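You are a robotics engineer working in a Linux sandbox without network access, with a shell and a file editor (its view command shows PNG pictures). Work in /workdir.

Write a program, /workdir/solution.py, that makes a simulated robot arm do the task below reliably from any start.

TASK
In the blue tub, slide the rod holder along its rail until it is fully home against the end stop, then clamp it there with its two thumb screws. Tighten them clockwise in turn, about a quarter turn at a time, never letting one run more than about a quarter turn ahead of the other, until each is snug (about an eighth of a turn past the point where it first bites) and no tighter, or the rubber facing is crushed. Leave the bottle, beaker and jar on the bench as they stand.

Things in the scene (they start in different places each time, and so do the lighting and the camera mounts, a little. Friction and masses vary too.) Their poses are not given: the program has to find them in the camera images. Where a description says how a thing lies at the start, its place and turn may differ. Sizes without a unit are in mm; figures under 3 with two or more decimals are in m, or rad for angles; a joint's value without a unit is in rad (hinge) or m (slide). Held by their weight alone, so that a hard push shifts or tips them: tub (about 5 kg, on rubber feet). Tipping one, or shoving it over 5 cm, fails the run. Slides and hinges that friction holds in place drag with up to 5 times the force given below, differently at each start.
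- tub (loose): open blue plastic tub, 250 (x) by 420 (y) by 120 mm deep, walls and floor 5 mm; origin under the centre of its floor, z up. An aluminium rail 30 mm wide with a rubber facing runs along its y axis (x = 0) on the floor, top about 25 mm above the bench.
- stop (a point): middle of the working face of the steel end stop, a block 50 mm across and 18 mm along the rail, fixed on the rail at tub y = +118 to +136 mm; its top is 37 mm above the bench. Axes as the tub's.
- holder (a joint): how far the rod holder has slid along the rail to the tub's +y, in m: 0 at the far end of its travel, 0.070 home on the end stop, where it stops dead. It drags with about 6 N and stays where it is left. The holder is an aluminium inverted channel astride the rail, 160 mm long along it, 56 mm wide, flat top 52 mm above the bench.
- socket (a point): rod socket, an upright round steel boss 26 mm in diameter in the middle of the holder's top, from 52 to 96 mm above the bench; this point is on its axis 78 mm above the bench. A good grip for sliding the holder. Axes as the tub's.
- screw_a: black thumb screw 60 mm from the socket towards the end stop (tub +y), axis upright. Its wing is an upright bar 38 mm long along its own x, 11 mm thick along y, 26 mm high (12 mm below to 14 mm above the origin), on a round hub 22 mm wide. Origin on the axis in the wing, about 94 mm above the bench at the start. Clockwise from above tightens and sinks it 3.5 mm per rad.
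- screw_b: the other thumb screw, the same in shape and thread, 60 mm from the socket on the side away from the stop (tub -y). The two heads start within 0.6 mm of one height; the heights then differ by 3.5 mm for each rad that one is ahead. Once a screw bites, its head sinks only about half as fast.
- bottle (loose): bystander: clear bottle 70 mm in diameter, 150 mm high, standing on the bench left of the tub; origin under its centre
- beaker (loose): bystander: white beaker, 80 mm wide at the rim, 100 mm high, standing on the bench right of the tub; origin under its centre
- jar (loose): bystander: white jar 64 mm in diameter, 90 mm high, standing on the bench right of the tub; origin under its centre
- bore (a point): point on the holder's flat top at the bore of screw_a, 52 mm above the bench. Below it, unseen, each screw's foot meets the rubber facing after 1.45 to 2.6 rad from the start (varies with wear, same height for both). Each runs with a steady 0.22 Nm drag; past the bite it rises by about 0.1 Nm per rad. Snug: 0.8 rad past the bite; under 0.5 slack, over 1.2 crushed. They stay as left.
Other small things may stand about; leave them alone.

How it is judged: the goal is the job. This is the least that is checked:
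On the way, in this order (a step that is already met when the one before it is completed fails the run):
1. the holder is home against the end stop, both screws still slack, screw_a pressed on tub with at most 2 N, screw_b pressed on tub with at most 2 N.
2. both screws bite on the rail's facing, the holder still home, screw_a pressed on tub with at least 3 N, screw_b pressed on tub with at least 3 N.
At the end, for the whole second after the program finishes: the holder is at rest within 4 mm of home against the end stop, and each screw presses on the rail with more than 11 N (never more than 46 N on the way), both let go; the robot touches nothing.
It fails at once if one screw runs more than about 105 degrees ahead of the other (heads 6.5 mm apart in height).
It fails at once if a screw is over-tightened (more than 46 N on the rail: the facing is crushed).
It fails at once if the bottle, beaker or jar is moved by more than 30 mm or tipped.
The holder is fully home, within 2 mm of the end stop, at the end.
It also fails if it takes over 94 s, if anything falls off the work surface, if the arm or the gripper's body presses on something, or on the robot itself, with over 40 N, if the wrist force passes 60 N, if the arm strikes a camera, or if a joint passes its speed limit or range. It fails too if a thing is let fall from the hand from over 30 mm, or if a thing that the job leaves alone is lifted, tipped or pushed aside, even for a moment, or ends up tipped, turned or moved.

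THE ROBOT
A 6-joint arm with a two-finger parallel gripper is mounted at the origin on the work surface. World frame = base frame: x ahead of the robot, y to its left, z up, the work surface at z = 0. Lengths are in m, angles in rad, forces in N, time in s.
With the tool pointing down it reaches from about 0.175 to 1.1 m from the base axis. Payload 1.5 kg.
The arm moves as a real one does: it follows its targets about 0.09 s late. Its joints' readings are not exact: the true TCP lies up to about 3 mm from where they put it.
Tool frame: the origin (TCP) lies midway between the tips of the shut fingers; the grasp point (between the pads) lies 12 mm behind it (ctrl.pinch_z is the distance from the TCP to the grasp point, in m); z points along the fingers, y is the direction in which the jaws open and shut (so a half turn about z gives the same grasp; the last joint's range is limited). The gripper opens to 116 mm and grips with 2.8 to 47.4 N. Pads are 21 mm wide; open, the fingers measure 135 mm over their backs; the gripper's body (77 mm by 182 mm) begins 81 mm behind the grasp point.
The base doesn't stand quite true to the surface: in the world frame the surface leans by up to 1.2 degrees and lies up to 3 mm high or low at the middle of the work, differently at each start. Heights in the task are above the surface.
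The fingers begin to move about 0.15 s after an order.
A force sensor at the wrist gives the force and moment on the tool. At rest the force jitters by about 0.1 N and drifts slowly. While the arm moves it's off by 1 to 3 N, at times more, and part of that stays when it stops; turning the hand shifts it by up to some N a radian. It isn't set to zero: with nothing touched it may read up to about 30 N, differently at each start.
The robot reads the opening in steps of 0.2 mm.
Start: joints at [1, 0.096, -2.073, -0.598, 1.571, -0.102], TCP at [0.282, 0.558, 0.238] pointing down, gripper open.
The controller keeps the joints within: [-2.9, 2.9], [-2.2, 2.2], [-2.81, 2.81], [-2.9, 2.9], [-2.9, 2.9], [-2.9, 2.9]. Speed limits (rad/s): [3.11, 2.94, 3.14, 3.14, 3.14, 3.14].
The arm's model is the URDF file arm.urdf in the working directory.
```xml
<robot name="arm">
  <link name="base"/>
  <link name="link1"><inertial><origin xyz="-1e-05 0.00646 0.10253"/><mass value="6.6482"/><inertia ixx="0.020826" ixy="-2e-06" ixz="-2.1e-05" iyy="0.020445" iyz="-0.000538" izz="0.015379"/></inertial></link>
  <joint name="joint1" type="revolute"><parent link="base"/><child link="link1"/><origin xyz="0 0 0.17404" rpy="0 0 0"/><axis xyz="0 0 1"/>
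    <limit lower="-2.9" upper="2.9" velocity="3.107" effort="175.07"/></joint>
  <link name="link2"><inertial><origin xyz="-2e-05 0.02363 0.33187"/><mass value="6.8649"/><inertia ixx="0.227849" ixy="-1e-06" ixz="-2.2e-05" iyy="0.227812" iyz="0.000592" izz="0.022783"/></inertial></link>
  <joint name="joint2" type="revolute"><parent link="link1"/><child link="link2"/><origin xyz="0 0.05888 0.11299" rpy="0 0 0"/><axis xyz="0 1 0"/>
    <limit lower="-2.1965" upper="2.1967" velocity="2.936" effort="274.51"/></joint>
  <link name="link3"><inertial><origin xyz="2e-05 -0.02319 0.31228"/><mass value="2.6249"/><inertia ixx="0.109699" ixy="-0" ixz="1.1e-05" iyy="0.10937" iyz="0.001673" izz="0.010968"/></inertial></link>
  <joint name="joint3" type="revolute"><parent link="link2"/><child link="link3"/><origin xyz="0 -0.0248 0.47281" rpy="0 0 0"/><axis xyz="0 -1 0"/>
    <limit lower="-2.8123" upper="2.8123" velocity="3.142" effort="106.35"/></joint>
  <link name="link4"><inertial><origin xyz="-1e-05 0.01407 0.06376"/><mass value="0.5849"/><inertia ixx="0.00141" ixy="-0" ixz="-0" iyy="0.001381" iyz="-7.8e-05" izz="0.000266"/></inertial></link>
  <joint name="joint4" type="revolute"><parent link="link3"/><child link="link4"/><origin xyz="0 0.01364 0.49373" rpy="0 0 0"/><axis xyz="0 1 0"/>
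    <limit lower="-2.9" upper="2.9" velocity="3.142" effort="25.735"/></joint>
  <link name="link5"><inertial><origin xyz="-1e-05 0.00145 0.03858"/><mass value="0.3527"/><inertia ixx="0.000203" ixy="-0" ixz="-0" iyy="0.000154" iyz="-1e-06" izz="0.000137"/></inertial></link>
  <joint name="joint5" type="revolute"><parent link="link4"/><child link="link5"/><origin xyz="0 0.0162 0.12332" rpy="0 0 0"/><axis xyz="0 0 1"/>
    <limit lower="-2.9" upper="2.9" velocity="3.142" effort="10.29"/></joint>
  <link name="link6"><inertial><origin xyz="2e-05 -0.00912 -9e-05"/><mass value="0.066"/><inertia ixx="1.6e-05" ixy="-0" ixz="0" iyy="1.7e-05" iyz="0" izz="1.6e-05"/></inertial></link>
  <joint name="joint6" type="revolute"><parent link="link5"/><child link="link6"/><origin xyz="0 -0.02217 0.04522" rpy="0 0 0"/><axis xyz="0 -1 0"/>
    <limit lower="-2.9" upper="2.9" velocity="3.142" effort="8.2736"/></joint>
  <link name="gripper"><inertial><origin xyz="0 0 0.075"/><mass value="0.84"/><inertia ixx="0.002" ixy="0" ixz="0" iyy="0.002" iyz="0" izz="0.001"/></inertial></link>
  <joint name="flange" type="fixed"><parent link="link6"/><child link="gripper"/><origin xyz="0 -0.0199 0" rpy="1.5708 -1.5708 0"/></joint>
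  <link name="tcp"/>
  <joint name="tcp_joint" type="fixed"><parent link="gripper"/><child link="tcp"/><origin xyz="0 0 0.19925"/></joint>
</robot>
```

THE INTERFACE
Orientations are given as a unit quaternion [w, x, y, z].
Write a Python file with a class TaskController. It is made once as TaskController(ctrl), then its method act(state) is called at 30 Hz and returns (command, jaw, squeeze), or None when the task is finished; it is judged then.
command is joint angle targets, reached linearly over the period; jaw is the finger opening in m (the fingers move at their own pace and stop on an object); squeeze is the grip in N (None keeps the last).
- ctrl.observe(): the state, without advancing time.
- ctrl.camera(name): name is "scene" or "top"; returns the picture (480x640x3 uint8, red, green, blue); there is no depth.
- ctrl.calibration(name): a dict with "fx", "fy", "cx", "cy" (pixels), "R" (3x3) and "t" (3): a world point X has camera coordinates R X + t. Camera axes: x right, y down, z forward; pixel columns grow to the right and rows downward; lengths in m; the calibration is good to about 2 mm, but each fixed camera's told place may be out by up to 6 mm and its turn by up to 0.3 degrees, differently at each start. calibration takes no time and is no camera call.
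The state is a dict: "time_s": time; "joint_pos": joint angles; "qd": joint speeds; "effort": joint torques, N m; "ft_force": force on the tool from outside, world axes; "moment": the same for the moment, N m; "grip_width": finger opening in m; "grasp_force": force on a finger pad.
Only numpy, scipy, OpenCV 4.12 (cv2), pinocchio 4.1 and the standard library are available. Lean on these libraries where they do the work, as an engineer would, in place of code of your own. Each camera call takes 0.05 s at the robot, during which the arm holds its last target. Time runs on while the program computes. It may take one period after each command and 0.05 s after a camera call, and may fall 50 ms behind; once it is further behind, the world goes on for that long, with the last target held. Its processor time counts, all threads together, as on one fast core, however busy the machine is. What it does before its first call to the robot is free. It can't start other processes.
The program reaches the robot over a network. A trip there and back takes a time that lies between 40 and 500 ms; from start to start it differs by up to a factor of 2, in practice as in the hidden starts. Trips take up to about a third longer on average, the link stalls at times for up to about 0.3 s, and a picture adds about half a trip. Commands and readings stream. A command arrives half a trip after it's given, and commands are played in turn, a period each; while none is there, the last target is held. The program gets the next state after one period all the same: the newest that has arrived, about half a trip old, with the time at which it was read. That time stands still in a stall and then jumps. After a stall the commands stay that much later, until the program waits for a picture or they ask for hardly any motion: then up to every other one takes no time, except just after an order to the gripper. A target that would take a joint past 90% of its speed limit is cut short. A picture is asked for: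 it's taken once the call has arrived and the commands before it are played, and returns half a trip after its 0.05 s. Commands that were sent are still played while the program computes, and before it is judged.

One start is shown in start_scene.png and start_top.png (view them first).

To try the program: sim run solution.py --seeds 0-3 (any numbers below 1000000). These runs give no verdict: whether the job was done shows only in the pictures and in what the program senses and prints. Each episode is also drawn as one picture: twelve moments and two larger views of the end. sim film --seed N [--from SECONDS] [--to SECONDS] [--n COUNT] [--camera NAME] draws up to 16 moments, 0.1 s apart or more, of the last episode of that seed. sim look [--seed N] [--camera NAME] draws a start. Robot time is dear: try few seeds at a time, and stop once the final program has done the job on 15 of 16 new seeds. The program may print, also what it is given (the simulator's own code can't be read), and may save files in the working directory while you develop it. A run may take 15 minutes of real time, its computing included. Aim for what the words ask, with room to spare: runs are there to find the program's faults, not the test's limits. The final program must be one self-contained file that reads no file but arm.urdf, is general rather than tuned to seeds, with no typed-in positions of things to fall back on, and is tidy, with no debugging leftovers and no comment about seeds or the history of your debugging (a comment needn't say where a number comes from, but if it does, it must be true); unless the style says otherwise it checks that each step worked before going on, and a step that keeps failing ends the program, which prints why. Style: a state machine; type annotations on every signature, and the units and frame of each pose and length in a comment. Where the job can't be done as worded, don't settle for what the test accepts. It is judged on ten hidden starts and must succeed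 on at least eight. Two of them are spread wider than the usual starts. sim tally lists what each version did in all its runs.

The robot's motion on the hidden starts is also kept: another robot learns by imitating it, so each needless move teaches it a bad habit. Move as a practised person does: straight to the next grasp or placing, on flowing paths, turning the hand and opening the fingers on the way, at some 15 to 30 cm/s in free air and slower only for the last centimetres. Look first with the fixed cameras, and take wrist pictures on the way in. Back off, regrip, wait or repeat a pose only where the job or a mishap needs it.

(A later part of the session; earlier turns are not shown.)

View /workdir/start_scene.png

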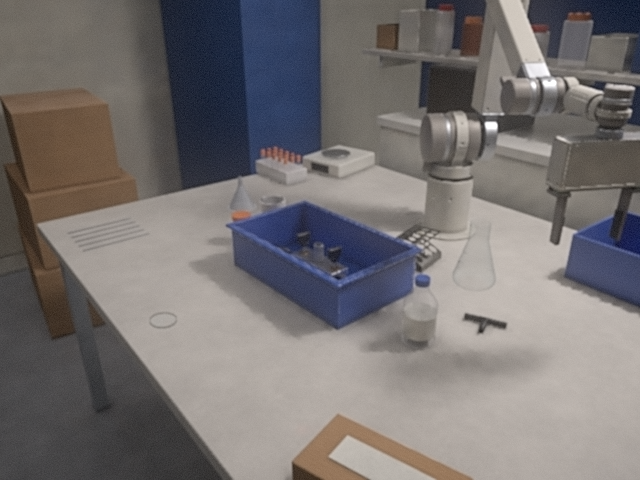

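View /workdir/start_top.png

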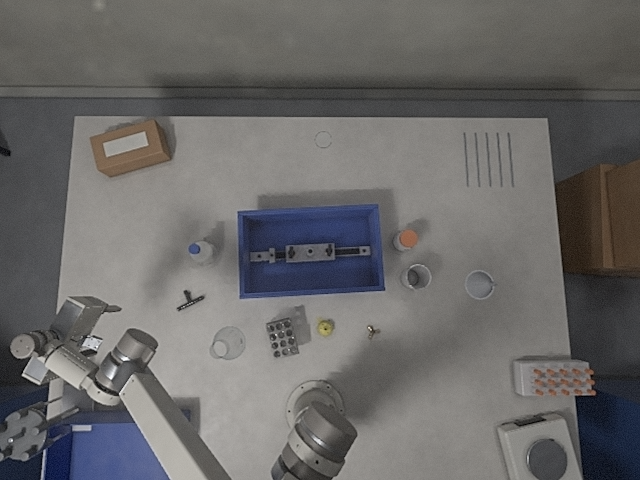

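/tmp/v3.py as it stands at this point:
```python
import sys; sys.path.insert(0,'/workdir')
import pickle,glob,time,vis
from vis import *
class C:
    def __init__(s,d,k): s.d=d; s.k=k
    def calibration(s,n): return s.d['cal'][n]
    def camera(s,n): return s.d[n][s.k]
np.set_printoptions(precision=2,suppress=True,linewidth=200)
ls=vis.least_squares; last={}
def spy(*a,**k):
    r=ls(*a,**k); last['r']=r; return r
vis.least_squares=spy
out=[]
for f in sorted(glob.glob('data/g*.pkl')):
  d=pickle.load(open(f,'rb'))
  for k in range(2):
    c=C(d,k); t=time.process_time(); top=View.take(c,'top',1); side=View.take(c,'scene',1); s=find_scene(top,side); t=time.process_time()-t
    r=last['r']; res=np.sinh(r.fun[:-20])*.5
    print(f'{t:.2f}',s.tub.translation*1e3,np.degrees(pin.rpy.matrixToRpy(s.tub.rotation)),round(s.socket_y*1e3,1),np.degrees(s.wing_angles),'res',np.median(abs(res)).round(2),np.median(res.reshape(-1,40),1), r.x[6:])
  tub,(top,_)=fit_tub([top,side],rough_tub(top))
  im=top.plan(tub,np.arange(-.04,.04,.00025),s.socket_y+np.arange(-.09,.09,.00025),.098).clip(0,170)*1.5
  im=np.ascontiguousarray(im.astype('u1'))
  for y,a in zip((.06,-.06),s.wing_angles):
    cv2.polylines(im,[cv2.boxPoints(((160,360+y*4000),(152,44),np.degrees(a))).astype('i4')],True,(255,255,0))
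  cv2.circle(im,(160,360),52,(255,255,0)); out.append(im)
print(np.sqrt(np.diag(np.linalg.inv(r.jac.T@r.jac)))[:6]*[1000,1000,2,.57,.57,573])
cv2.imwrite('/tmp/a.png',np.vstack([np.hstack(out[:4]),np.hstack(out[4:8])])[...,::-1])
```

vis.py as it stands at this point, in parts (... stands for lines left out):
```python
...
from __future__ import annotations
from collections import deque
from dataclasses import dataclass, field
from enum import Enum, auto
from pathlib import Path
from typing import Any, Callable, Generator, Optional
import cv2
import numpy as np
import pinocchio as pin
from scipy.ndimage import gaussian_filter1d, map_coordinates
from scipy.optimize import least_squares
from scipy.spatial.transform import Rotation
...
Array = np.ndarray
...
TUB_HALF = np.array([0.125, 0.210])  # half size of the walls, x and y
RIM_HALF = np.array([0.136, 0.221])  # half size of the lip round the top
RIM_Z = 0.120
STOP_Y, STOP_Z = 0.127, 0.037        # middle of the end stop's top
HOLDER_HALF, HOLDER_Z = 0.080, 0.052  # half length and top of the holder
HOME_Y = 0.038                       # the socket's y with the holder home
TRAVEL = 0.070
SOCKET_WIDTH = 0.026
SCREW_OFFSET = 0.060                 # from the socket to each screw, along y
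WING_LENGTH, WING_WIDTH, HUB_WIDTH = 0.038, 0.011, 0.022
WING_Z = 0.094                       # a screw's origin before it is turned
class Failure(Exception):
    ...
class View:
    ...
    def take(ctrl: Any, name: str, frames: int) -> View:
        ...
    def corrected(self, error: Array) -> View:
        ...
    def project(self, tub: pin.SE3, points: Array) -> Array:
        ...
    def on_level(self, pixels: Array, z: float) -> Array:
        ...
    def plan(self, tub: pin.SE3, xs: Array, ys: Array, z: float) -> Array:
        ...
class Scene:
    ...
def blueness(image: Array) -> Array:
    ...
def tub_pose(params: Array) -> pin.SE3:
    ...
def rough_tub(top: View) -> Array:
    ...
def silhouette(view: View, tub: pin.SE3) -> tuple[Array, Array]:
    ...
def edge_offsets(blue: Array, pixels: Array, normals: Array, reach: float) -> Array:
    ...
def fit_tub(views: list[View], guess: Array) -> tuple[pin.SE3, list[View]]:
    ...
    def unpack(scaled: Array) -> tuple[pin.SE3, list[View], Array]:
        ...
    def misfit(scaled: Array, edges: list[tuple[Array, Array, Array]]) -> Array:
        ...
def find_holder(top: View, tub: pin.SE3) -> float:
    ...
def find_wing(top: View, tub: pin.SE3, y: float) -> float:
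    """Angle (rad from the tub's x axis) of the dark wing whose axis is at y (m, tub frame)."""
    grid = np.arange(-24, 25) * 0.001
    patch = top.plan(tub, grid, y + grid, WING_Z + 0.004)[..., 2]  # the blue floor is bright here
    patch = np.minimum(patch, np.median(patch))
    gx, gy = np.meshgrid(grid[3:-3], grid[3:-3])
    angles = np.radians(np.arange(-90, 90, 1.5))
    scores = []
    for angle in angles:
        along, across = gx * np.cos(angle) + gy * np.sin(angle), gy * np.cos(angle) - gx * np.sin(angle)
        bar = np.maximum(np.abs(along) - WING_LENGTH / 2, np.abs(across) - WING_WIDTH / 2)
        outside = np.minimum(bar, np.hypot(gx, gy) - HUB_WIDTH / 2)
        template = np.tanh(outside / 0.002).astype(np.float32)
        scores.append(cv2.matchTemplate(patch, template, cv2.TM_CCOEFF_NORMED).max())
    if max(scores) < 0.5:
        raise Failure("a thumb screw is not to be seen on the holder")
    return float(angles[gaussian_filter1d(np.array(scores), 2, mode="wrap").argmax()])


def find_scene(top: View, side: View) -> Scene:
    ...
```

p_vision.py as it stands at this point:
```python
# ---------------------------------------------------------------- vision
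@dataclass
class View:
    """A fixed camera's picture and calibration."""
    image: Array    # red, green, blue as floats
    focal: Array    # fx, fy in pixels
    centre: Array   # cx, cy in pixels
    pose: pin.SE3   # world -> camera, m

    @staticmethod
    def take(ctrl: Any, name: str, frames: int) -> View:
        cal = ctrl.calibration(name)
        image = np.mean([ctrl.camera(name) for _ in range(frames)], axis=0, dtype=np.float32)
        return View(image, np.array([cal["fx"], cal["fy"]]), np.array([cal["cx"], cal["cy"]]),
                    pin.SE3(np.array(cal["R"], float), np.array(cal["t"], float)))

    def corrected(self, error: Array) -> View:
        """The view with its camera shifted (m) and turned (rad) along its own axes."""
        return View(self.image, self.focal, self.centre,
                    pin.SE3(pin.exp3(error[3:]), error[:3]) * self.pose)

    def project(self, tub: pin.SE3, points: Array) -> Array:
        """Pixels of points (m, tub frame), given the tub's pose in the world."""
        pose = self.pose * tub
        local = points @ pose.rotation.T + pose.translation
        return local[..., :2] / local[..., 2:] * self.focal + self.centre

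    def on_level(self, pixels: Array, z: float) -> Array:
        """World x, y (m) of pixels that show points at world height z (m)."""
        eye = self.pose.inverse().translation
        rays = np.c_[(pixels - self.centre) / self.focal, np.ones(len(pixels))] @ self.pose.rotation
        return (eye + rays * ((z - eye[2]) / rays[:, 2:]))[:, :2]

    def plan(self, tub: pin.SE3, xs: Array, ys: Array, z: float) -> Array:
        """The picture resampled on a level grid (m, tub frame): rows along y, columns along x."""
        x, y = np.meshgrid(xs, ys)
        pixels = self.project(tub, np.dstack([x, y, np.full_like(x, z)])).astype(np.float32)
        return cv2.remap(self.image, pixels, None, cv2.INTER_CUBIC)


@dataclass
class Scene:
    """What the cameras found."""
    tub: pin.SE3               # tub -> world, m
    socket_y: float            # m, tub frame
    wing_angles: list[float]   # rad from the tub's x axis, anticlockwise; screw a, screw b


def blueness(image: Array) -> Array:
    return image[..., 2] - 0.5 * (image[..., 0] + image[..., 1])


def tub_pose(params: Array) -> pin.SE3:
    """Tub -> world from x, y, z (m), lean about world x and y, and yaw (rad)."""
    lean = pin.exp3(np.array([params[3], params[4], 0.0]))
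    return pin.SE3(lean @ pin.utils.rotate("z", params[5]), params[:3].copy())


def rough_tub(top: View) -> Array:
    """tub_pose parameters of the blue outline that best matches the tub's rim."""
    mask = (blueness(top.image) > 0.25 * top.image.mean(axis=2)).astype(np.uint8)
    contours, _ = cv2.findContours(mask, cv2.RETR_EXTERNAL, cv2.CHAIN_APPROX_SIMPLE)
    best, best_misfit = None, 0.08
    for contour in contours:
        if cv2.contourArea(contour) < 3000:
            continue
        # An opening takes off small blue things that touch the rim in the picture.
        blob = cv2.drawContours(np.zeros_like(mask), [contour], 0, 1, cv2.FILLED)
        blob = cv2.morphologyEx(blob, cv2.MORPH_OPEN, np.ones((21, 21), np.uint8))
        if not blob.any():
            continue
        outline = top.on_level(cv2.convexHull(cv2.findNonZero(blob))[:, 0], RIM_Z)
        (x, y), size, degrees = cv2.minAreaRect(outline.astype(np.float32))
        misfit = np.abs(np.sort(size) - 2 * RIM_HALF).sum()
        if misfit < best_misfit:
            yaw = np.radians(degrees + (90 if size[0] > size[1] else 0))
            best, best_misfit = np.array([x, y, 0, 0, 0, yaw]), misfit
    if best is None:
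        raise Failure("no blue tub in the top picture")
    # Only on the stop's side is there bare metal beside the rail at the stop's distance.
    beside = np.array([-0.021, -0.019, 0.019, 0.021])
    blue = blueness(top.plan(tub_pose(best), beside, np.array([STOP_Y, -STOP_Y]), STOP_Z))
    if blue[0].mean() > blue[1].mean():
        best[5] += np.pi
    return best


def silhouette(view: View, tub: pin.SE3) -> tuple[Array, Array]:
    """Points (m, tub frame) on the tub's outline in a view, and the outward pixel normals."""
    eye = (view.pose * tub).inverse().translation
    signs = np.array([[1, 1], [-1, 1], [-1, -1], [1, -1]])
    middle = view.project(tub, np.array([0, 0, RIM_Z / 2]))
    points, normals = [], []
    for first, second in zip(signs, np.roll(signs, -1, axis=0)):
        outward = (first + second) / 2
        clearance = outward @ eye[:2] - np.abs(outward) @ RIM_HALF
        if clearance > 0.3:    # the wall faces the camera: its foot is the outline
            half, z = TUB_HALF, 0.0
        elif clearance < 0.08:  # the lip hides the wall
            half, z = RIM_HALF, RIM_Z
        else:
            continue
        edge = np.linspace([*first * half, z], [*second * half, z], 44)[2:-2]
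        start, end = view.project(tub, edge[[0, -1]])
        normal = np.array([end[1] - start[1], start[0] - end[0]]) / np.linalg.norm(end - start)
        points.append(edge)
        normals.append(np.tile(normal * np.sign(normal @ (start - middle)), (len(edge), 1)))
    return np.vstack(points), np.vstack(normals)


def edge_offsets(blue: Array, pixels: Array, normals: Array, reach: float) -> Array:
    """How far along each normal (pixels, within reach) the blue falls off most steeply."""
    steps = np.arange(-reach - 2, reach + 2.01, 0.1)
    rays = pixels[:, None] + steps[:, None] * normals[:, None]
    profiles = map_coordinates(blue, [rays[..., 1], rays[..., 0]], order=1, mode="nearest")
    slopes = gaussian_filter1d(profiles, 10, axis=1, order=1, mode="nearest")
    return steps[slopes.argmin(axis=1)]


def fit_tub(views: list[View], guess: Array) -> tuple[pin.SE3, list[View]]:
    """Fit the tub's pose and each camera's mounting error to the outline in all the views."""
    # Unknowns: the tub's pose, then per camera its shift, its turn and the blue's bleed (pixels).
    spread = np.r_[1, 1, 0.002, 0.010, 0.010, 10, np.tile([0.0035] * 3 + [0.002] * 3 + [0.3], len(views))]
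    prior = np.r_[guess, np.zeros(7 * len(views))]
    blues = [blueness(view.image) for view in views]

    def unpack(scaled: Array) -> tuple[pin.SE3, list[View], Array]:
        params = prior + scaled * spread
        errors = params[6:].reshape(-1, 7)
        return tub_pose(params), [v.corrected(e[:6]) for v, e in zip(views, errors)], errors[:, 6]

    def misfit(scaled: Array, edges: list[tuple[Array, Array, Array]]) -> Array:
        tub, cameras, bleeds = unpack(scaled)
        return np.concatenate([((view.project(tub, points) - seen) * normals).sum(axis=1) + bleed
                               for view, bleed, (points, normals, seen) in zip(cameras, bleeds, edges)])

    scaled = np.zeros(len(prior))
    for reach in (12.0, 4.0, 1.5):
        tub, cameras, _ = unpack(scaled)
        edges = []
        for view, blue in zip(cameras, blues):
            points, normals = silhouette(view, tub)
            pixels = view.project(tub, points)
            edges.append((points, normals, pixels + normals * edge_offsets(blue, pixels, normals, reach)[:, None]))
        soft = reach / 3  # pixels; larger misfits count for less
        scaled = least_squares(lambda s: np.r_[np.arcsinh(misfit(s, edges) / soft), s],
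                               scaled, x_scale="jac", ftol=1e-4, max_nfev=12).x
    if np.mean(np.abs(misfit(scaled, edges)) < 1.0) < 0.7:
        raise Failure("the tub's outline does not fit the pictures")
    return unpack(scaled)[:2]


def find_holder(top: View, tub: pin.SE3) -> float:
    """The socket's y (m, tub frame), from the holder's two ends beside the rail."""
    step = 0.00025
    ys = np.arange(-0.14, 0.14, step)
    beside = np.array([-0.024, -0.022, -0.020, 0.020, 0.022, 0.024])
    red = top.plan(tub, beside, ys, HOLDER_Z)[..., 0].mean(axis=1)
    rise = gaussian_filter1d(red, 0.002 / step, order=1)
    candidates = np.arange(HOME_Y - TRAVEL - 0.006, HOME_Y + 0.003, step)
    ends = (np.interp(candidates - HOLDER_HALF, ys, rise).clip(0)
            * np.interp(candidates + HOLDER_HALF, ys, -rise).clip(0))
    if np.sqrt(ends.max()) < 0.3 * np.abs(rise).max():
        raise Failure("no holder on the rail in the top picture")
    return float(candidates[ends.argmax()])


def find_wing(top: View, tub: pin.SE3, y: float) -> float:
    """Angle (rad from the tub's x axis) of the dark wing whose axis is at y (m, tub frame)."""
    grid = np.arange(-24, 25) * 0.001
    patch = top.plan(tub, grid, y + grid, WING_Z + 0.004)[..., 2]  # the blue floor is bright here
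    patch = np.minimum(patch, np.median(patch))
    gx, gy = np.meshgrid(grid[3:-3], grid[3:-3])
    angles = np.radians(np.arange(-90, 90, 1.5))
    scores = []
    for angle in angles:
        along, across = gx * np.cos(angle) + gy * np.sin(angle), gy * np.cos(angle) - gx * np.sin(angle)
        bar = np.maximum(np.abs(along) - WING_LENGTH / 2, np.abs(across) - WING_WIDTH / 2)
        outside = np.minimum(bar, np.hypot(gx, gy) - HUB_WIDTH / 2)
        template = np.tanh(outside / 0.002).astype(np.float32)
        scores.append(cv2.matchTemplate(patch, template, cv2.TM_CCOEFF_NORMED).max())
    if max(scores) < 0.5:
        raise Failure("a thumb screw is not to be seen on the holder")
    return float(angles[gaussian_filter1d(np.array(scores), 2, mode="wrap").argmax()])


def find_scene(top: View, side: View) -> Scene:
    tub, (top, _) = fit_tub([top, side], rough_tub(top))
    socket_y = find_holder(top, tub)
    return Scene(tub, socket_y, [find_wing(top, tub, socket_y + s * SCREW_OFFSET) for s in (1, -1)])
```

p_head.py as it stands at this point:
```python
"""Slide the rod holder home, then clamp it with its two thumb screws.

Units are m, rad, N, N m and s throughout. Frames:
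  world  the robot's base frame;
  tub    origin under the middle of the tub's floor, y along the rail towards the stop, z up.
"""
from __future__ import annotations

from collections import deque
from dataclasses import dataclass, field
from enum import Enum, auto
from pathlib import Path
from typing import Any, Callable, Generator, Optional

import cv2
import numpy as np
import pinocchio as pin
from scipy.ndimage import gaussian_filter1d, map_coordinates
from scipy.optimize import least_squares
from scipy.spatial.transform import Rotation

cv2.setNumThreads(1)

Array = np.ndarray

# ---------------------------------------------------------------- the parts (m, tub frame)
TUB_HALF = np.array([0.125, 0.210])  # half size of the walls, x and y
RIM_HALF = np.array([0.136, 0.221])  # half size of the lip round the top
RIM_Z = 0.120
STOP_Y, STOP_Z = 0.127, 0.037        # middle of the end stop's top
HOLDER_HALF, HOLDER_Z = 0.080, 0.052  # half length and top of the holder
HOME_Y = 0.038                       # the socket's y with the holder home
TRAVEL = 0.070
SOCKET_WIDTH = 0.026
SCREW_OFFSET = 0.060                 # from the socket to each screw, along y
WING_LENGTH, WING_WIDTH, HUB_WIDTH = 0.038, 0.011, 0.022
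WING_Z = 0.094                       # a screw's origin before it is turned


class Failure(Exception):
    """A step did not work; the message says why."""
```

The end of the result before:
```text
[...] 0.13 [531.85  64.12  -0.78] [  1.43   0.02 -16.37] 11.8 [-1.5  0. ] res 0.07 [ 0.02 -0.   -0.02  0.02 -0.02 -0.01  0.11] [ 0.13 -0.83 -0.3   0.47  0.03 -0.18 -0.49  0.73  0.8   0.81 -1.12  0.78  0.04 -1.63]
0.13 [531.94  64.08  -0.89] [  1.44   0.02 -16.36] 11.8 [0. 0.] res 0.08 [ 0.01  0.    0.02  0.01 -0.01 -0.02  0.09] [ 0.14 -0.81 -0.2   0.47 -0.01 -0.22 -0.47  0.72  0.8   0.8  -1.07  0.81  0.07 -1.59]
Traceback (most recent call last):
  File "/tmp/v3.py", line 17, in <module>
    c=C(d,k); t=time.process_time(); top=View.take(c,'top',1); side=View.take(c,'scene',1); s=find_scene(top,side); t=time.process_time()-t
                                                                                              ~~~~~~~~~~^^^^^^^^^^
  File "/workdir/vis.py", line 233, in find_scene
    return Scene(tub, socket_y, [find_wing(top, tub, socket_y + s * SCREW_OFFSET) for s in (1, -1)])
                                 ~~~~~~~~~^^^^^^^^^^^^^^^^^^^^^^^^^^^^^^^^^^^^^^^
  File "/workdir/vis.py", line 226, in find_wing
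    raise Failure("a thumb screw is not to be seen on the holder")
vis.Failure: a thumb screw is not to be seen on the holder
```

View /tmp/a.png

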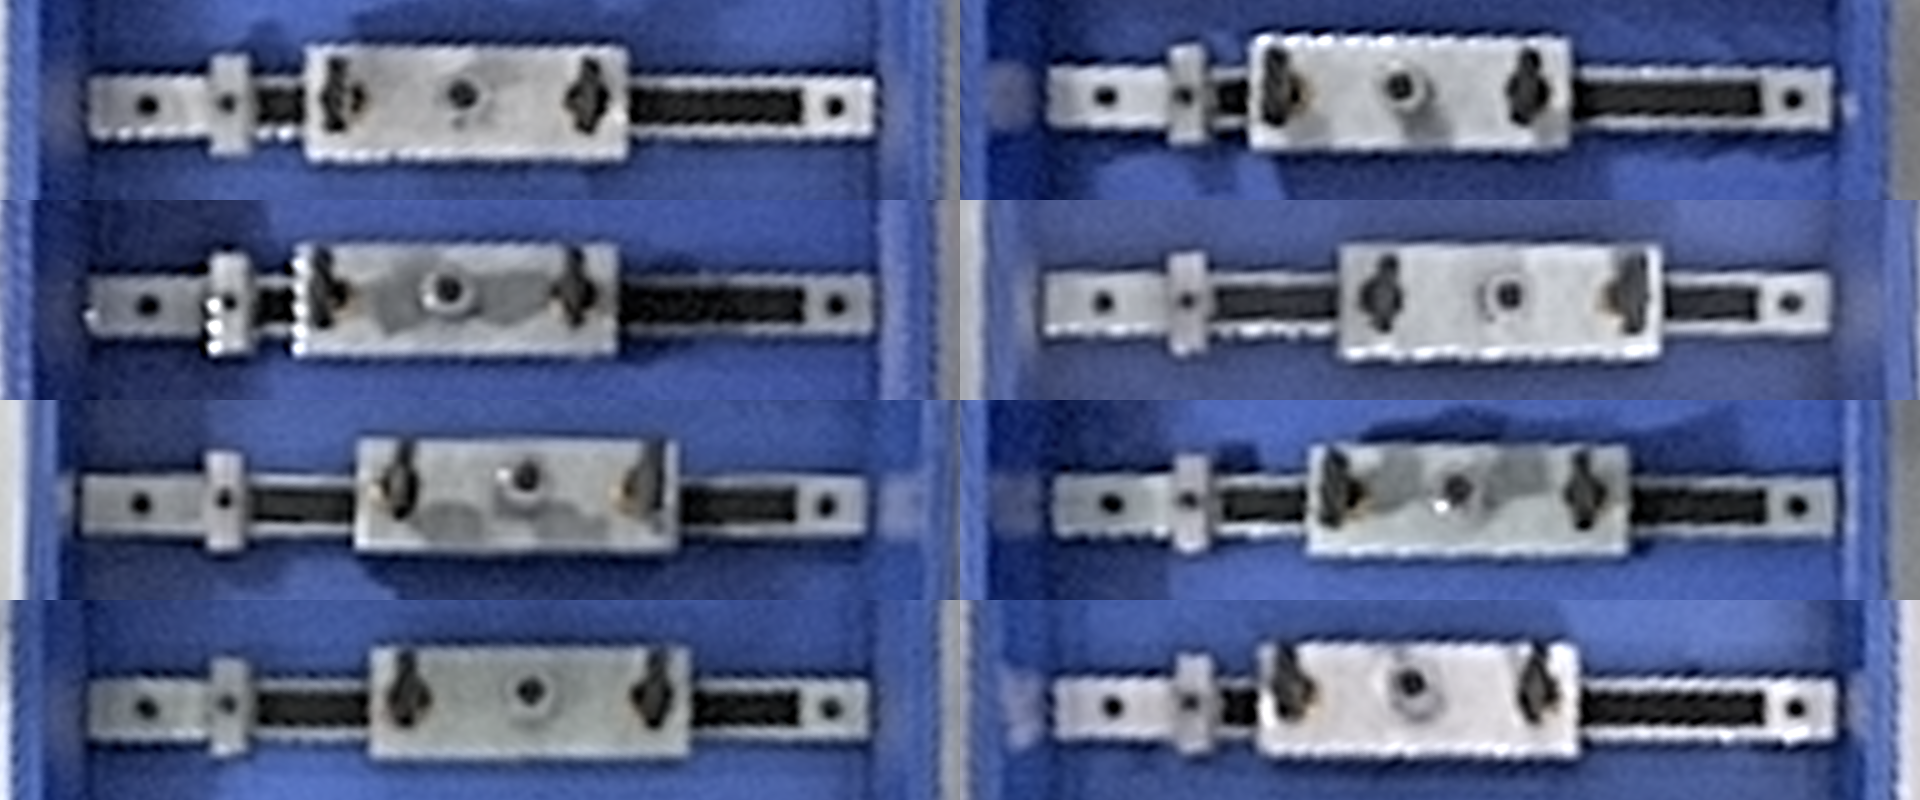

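```bash
cd /workdir; sed -i 's/    if max(scores) < 0.5:/    print(round(max(scores),2),end=" ")\n    if max(scores) < 0.1:/' vis.py; python /tmp/v3.py
cat > /tmp/v4.py <<'E'
exec(open('/tmp/v3.py').read().split('out=[]')[0])
D=[pickle.load(open(f,'rb')) for f in sorted(glob.glob('data/g*.pkl'))]
for lip in (.008,.009,.010,.011,.012):
 for rz in (.118,.120,.122,.124):
  vis.RIM_HALF=vis.TUB_HALF+lip; vis.RIM_Z=rz; cs=[];xs=[]
  for d in D:
    c=C(d,0); top=View.take(c,'top',1); side=View.take(c,'scene',1); vis.fit_tub([top,side],vis.rough_tub(top)); cs.append(last['r'].cost); xs.append(last['r'].x)
  print(lip,rz,np.mean(cs).round(2),np.mean(xs,0)[2:])
E
python /tmp/v4.py
```

View /tmp/a.png

```text
0.7 0.85 0.13 [472.52   3.33   1.  ] [  0.82   0.57 -19.61] 6.3 [-1.5 -6. ] res 0.09 [ 0.01  0.02 -0.02  0.01  0.01 -0.09  0.06] [-0.65 -1.13  0.02  0.64 -0.4  -0.15 -0.46  0.56 -1.19  0.71  0.63  0.69 -0.13 -1.44]
0.7 0.85 0.12 [472.44   3.24   1.05] [  0.8    0.59 -19.6 ] 6.3 [ 0. -6.] res 0.09 [-0.03  0.04 -0.    0.02 -0.02 -0.1   0.06] [-0.67 -1.16 -0.05  0.62 -0.41 -0.19 -0.51  0.57 -1.19  0.74  0.6   0.72 -0.09 -1.51]
0.59 0.79 0.12 [531.85  64.12  -0.78] [  1.43   0.02 -16.37] 11.8 [-1.5  0. ] res 0.07 [ 0.02 -0.   -0.02  0.02 -0.02 -0.01  0.11] [ 0.13 -0.83 -0.3   0.47  0.03 -0.18 -0.49  0.73  0.8   0.81 -1.12  0.78  0.04 -1.63]
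0.58 0.8 0.12 [531.94  64.08  -0.89] [  1.44   0.02 -16.36] 11.8 [0. 0.] res 0.08 [ 0.01  0.    0.02  0.01 -0.01 -0.02  0.09] [ 0.14 -0.81 -0.2   0.47 -0.01 -0.22 -0.47  0.72  0.8   0.8  -1.07  0.81  0.07 -1.59]
0.83 0.46 0.13 [621.62 -94.96  -0.88] [ 0.14 -1.34  3.39] -19.2 [  0.  -16.5] res 0.07 [ 0.01  0.04  0.03 -0.02  0.02  0.04  0.02] [-0.18 -0.37  0.23  0.3  -0.13  0.56 -0.3   0.22  0.35  0.61 -0.55 -0.46 -0.   -1.69]
0.83 0.46 0.12 [621.7  -94.98  -0.89] [ 0.15 -1.31  3.38] -19.2 [  0.  -16.5] res 0.07 [0.01 0.02 0.03 0.01 0.03 0.02 0.02] [-0.16 -0.38  0.23  0.25 -0.16  0.56 -0.32  0.23  0.35  0.6  -0.55 -0.46  0.05 -1.68]
0.83 0.79 0.12 [496.45  71.78  -2.19] [ 0.59  0.6  17.94] -25.5 [ 0.  -4.5] res 0.1 [ 0.06 -0.02  0.02 -0.02  0.06 -0.08  0.18 -0.03] [-1.32  0.41  0.75 -0.24 -0.8  -0.55 -0.53 -1.04  0.62  1.28 -0.52 -0.17 -0.09 -1.2 ]
0.84 0.79 0.12 [496.51  71.71  -2.05] [ 0.57  0.61 17.94] -25.5 [ 0.  -4.5] res 0.09 [ 0.05 -0.02  0.01 -0.02  0.05 -0.09  0.14 -0.01] [-1.32  0.42  0.61 -0.25 -0.79 -0.61 -0.63 -1.06  0.63  1.28 -0.55 -0.13 -0.07 -1.22]
0.61 0.9 0.12 [475.48  86.89  -0.23] [  0.85  -0.32 -10.87] 13.3 [ 1.5 -7.5] res 0.07 [0.02 0.   0.01 0.03 0.02 0.02 0.09 0.  ] [-0.28 -0.82  0.29  0.5  -0.21 -0.13 -0.62  0.51 -0.31  0.68 -0.1   0.5   0.08 -1.62]
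0.6 0.9 0.11 [475.34  86.97  -0.27] [  0.84  -0.32 -10.88] 13.3 [ 1.5 -6. ] res 0.06 [0.04 0.03 0.01 0.02 0.01 0.01 0.07 0.01] [-0.28 -0.82  0.33  0.53 -0.18 -0.06 -0.59  0.51 -0.31  0.68 -0.09  0.45  0.03 -1.63]
0.9 0.65 0.11 [ 462.37 -105.59   -0.19] [ 0.09  0.61 -4.77] -29.8 [-6.  0.] res 0.09 [-0.01  0.04 -0.01 -0.04  0.05 -0.02  0.01 -0.02] [-0.59  0.07  0.   -0.1  -0.28  0.37 -0.13 -0.41 -0.05  0.45  0.02 -0.57 -0.36 -0.9 ]
0.89 0.66 0.11 [ 462.21 -105.84   -0.25] [ 0.08  0.62 -4.75] -30.0 [-6.  0.] res 0.08 [-0.01 -0.01 -0.02 -0.03  0.06 -0.    0.02 -0.03] [-0.63  0.03  0.04 -0.09 -0.3   0.43 -0.05 -0.4  -0.06  0.52  0.01 -0.61 -0.37 -0.93]
0.67 0.89 0.12 [524.07 137.85  -0.3 ] [ 1.01  0.22 -8.66] -14.5 [-4.5  3. ] res 0.09 [ 0.03 -0.02  0.02 -0.01  0.01  0.07  0.05  0.01] [-0.73 -0.17  0.72  0.05 -0.23  1.03 -0.53 -0.17 -0.73  0.47  0.2  -1.   -0.69 -1.03]
0.66 0.89 0.13 [523.97 137.98  -0.38] [ 1.    0.2  -8.64] -14.5 [-4.5  3. ] res 0.11 [ 0.08 -0.03  0.03 -0.03  0.    0.07  0.02 -0.  ] [-0.74 -0.19  0.82  0.05 -0.17  1.12 -0.45 -0.15 -0.77  0.48  0.19 -1.06 -0.74 -1.05]
0.61 0.88 0.15 [589.87  -2.67  -1.06] [ -0.25   0.99 -16.97] 12.3 [ 9. -3.] res 0.1 [ 0.07 -0.07  0.03 -0.02 -0.03  0.01 -0.02] [-0.68  0.28  1.47 -0.04 -0.18  0.24 -0.25 -0.5  -0.71  0.22  0.66 -0.39 -0.64 -0.4 ]
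0.6 0.88 0.11 [589.71  -2.88  -1.08] [ -0.26   1.01 -16.98] 12.0 [ 9. -3.] res 0.1 [ 0.06 -0.08  0.03 -0.02 -0.03  0.01  0.01] [-0.72  0.25  1.47 -0.03 -0.19  0.19 -0.25 -0.5  -0.72  0.27  0.65 -0.34 -0.63 -0.48]
[3.42 3.42 1.73 0.2  0.17 0.11]
0.008 0.118 26.26 [ 0.51  1.07  0.15 -0.   -0.19 -0.18 -0.6   0.18 -0.03  0.13  2.2  -0.01 -0.34  0.07  0.08 -0.02 -0.29 -0.05]
0.008 0.12 25.06 [ 0.21  1.1   0.13 -0.   -0.39 -0.28 -0.37  0.26 -0.14  0.07  2.08 -0.04 -0.18  0.42 -0.07  0.02 -0.29 -0.7 ]
0.008 0.122 25.56 [-0.08  1.15  0.1  -0.   -0.59 -0.36 -0.12  0.32 -0.25 -0.01  1.98 -0.06 -0.03  0.75 -0.22  0.07 -0.27 -1.32]
0.008 0.124 26.82 [-0.36  1.2   0.09 -0.   -0.79 -0.45  0.1   0.38 -0.35 -0.09  1.85 -0.09  0.12  1.08 -0.37  0.13 -0.26 -1.93]
0.009 0.118 23.65 [ 0.34  1.05  0.14 -0.   -0.23 -0.21 -0.35  0.17 -0.07  0.2   1.36  0.01 -0.32  0.16  0.07 -0.08 -0.28 -0.26]
0.009 0.12 23.76 [ 0.04  1.09  0.12 -0.   -0.44 -0.3  -0.11  0.24 -0.19  0.1   1.25 -0.02 -0.17  0.5  -0.08 -0.02 -0.26 -0.89]
0.009 0.122 24.34 [-0.24  1.14  0.11 -0.   -0.65 -0.37  0.12  0.3  -0.3  -0.    1.14 -0.06 -0.02  0.83 -0.23  0.06 -0.25 -1.5 ]
0.009 0.124 25.67 [-0.53  1.18  0.08 -0.   -0.84 -0.45  0.36  0.36 -0.4  -0.07  1.03 -0.09  0.13  1.15 -0.38  0.1  -0.24 -2.11]
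0.01 0.118 22.71 [ 0.18  1.04  0.14 -0.   -0.28 -0.23 -0.11  0.15 -0.12  0.22  0.52  0.01 -0.31  0.24  0.06 -0.12 -0.26 -0.43]
0.01 0.12 22.96 [-0.12  1.08  0.12 -0.   -0.49 -0.31  0.13  0.22 -0.24  0.12  0.41 -0.02 -0.16  0.58 -0.08 -0.04 -0.23 -1.06]
0.01 0.122 23.83 [-0.41  1.13  0.11 -0.   -0.69 -0.39  0.37  0.28 -0.35  0.04  0.3  -0.05 -0.01  0.91 -0.24  0.01 -0.23 -1.68]
0.01 0.124 25.37 [-0.7   1.18  0.08 -0.   -0.89 -0.47  0.62  0.34 -0.45 -0.05  0.19 -0.09  0.14  1.23 -0.39  0.08 -0.21 -2.28]
0.011 0.118 22.68 [ 0.    1.04  0.14 -0.   -0.33 -0.24  0.15  0.13 -0.17  0.24 -0.3   0.02 -0.3   0.32  0.06 -0.14 -0.23 -0.62]
0.011 0.12 23.26 [-0.29  1.08  0.11 -0.   -0.54 -0.32  0.4   0.2  -0.28  0.15 -0.42 -0.01 -0.15  0.65 -0.1  -0.08 -0.22 -1.24]
0.011 0.122 24.27 [-0.58  1.11  0.1  -0.   -0.74 -0.4   0.62  0.27 -0.39  0.06 -0.53 -0.05  0.    0.99 -0.24 -0.01 -0.21 -1.86]
0.011 0.124 26.39 [-0.86  1.16  0.08 -0.   -0.94 -0.48  0.85  0.32 -0.5  -0.02 -0.65 -0.08  0.15  1.31 -0.4   0.04 -0.19 -2.46]
0.012 0.118 23.83 [-0.16  1.02  0.13 -0.   -0.38 -0.25  0.4   0.11 -0.23  0.28 -1.15  0.03 -0.29  0.4   0.05 -0.18 -0.21 -0.8 ]
0.012 0.12 24.5 [-0.45  1.07  0.12 -0.   -0.58 -0.34  0.63  0.17 -0.34  0.18 -1.26 -0.01 -0.14  0.73 -0.1  -0.11 -0.19 -1.41]
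0.012 0.122 25.73 [-0.74  1.11  0.09 -0.   -0.79 -0.41  0.87  0.24 -0.45  0.07 -1.37 -0.05  0.02  1.07 -0.25 -0.03 -0.18 -2.02]
0.012 0.124 27.96 [-1.03  1.16  0.09 -0.   -0.99 -0.49  1.12  0.3  -0.55 -0.   -1.48 -0.07  0.16  1.39 -0.4   0.01 -0.16 -2.63]
```

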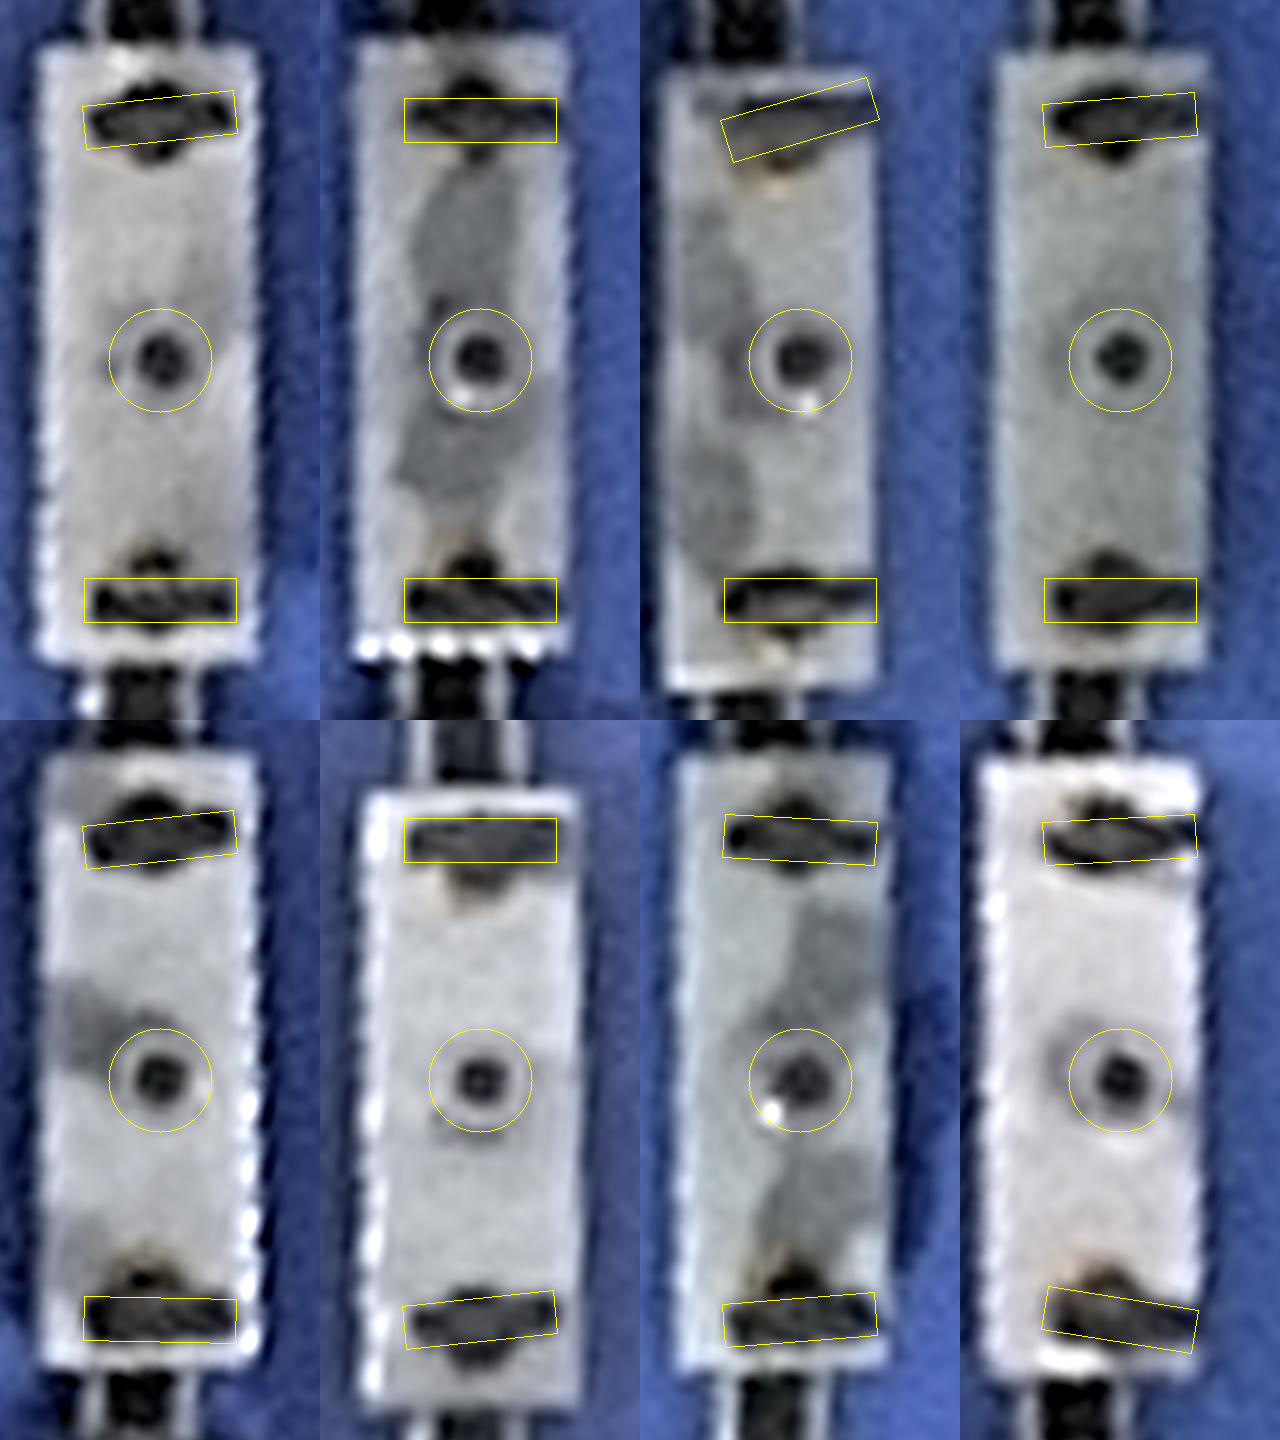

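```bash
cd /workdir; python - <<'E'
s=open('p_vision.py').read()
a=s.index('def find_wing'); b=s.index('def find_scene')
s=s[:a]+'''def find_wing(top: View, tub: pin.SE3, socket_y: float, y: float) -> float:
    """Angle (rad from the tub's x axis) of the wing whose axis is at y (m, tub frame).

    Draws screw and holder as the camera would see them, and keeps the angle that fits best.
    """
    grid = np.arange(-24, 25, 1.5) * 0.001
    seen = top.plan(tub, grid, y + grid, WING_Z).reshape(-1, 3)
    eye = (top.pose * tub).inverse().translation
    eye_xy = complex(eye[0], eye[1] - y)
    patch = (grid + 1j * grid[:, None]).ravel()  # x + iy from the screw's axis

    def sight(z: float) -> Array:
        return eye_xy + (patch - eye_xy) * (eye[2] - z) / (eye[2] - WING_Z)

    def box(points: Array, half_x: float, half_y: float) -> Array:
        return np.maximum(np.abs(points.real) - half_x, np.abs(points.imag) - half_y)

    def cover(distance: Array) -> Array:
        return 0.5 - 0.5 * np.tanh(distance / 0.0018)

    holder = cover(box(sight(HOLDER_Z) - 1j * (socket_y - y), HOLDER_WIDTH / 2, HOLDER_HALF))
    hub = np.abs(sight(WING_Z - 0.015)) - HUB_WIDTH / 2
    slices = np.array([sight(WING_Z + dz) for dz in (-0.012, 0.001, 0.014)])
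    angles = np.radians(np.arange(-90, 90, 1.0))
    misfits = []
    for angle in angles:
        wing = box(slices * np.exp(-1j * angle), WING_LENGTH / 2, WING_WIDTH / 2).min(axis=0)
        screw = cover(np.minimum(wing, hub))
        layers = np.c_[screw, (1 - screw) * holder, (1 - screw) * (1 - holder)]
        misfits.append(np.linalg.lstsq(layers, seen, rcond=None)[1].sum())
    print(round(min(misfits)/max(misfits),2),end=" ")
    if min(misfits) > 0.9 * max(misfits):
        raise Failure("a thumb screw is not to be seen on the holder")
    return float(angles[np.argmin(misfits)])


'''+s[b:]
s=s.replace("    return Scene(tub, socket_y, [find_wing(top, tub, socket_y + s * SCREW_OFFSET) for s in (1, -1)])","    wings = [find_wing(top, tub, socket_y, socket_y + side * SCREW_OFFSET) for side in (1, -1)]\n    return Scene(tub, socket_y, wings)").replace("side: View","oblique: View").replace("[top, side]","[top, oblique]")
open('p_vision.py','w').write(s)
s=open('p_head.py').read()
s=s.replace("[0.136, 0.221]","[0.135, 0.220]").replace("HOME_Y =","HOLDER_WIDTH = 0.056\nHOME_Y =")
open('p_head.py','w').write(s)
E
cat p_head.py p_vision.py > vis.py; python /tmp/v3.py | cut -c1-100
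python - <<'E'
import pinocchio as pin,numpy as np
m=pin.buildModelFromUrdf('/workdir/arm.urdf');d=m.createData();q=np.array([1,0.096,-2.073,-0.598,1.571,-0.102]);pin.framesForwardKinematics(m,d,q);print(d.oMf[m.getFrameId('tcp')]); print(pin.computeFrameJacobian(m,d,q,m.getFrameId('tcp'),pin.LOCAL_WORLD_ALIGNED).round(2))
E
```

View /tmp/a.png

```text
0.5 0.28 0.10 [472.25   3.68   1.32] [  0.8    0.56 -19.61] 6.3 [-5. -7.] res 0.09 [ 0.02  0.    0.0
0.5 0.28 0.11 [472.19   3.53   1.33] [  0.78   0.57 -19.61] 6.3 [-4. -6.] res 0.1 [ 0.02  0.    0.  
0.51 0.5 0.07 [531.54  64.36  -0.52] [  1.4    0.01 -16.36] 11.8 [-1.  0.] res 0.06 [-0.04  0.04 -0.
0.51 0.49 0.07 [531.6   64.38  -0.61] [  1.42   0.01 -16.35] 11.8 [-1.  1.] res 0.06 [-0.    0.03 -0
0.42 0.47 0.11 [621.53 -94.58  -0.36] [ 0.16 -1.31  3.37] -19.2 [-2. -3.] res 0.08 [ 0.01 -0.02  0. 
0.42 0.47 0.11 [621.6  -94.51  -0.35] [ 0.17 -1.31  3.36] -19.2 [-2. -2.] res 0.08 [ 0.01  0.02 -0.0
0.38 0.28 0.12 [496.53  71.95  -1.91] [ 0.58  0.61 17.95] -25.5 [-4. -6.] res 0.09 [-0.   -0.06  0.0
0.37 0.28 0.11 [496.57  71.9   -1.8 ] [ 0.57  0.61 17.94] -25.5 [-4. -6.] res 0.09 [-0.   -0.01  0.0
0.6 0.3 0.10 [475.57  86.98   0.14] [  0.87  -0.31 -10.89] 13.3 [-1. -8.] res 0.06 [-0.02 -0.04  0. 
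0.59 0.3 0.07 [475.52  87.23   0.06] [  0.86  -0.29 -10.89] 13.3 [-1. -8.] res 0.06 [ 0.05 -0.06  0.
0.28 0.39 0.07 [ 462.47 -105.33    0.09] [ 0.12  0.64 -4.79] -29.8 [-5.  1.] res 0.09 [-0.   -0.   -
0.28 0.38 0.08 [ 462.37 -105.45    0.08] [ 0.11  0.64 -4.77] -29.8 [-5.  1.] res 0.09 [ 0.    0.01 -
0.65 0.36 0.10 [524.25 138.02   0.06] [ 1.04  0.23 -8.67] -14.5 [-5.  2.] res 0.09 [ 0.06 -0.03  0.0
0.66 0.36 0.13 [524.03 138.13  -0.  ] [ 1.03  0.22 -8.65] -14.5 [-5.  3.] res 0.1 [ 0.07 -0.03  0.04
0.35 0.24 0.14 [589.37  -2.45  -0.74] [ -0.27   0.97 -16.96] 12.3 [ 6. -4.] res 0.08 [ 0.07 -0.07  0
0.36 0.24 0.11 [589.26  -2.63  -0.76] [ -0.3    0.97 -16.97] 12.3 [ 5. -4.] res 0.1 [ 0.07 -0.07  0.
[3.42 3.42 1.73 0.2  0.17 0.11]
  R =
    0.451816     0.892111 -0.000284707
    0.892111    -0.451816 -5.96804e-05
-0.000181877 -0.000227026           -1
  p = 0.282133 0.557793  0.23826

[[-0.56 -0.03  0.28 -0.13 -0.2   0.  ]
 [ 0.28 -0.04  0.44 -0.2   0.13  0.  ]
 [ 0.   -0.62  0.58 -0.17  0.   -0.  ]
 [ 0.   -0.84  0.84 -0.84  0.54 -0.  ]
 [ 0.    0.54 -0.54  0.54  0.84 -0.  ]
 [ 1.    0.   -0.    0.   -0.   -1.  ]]
```

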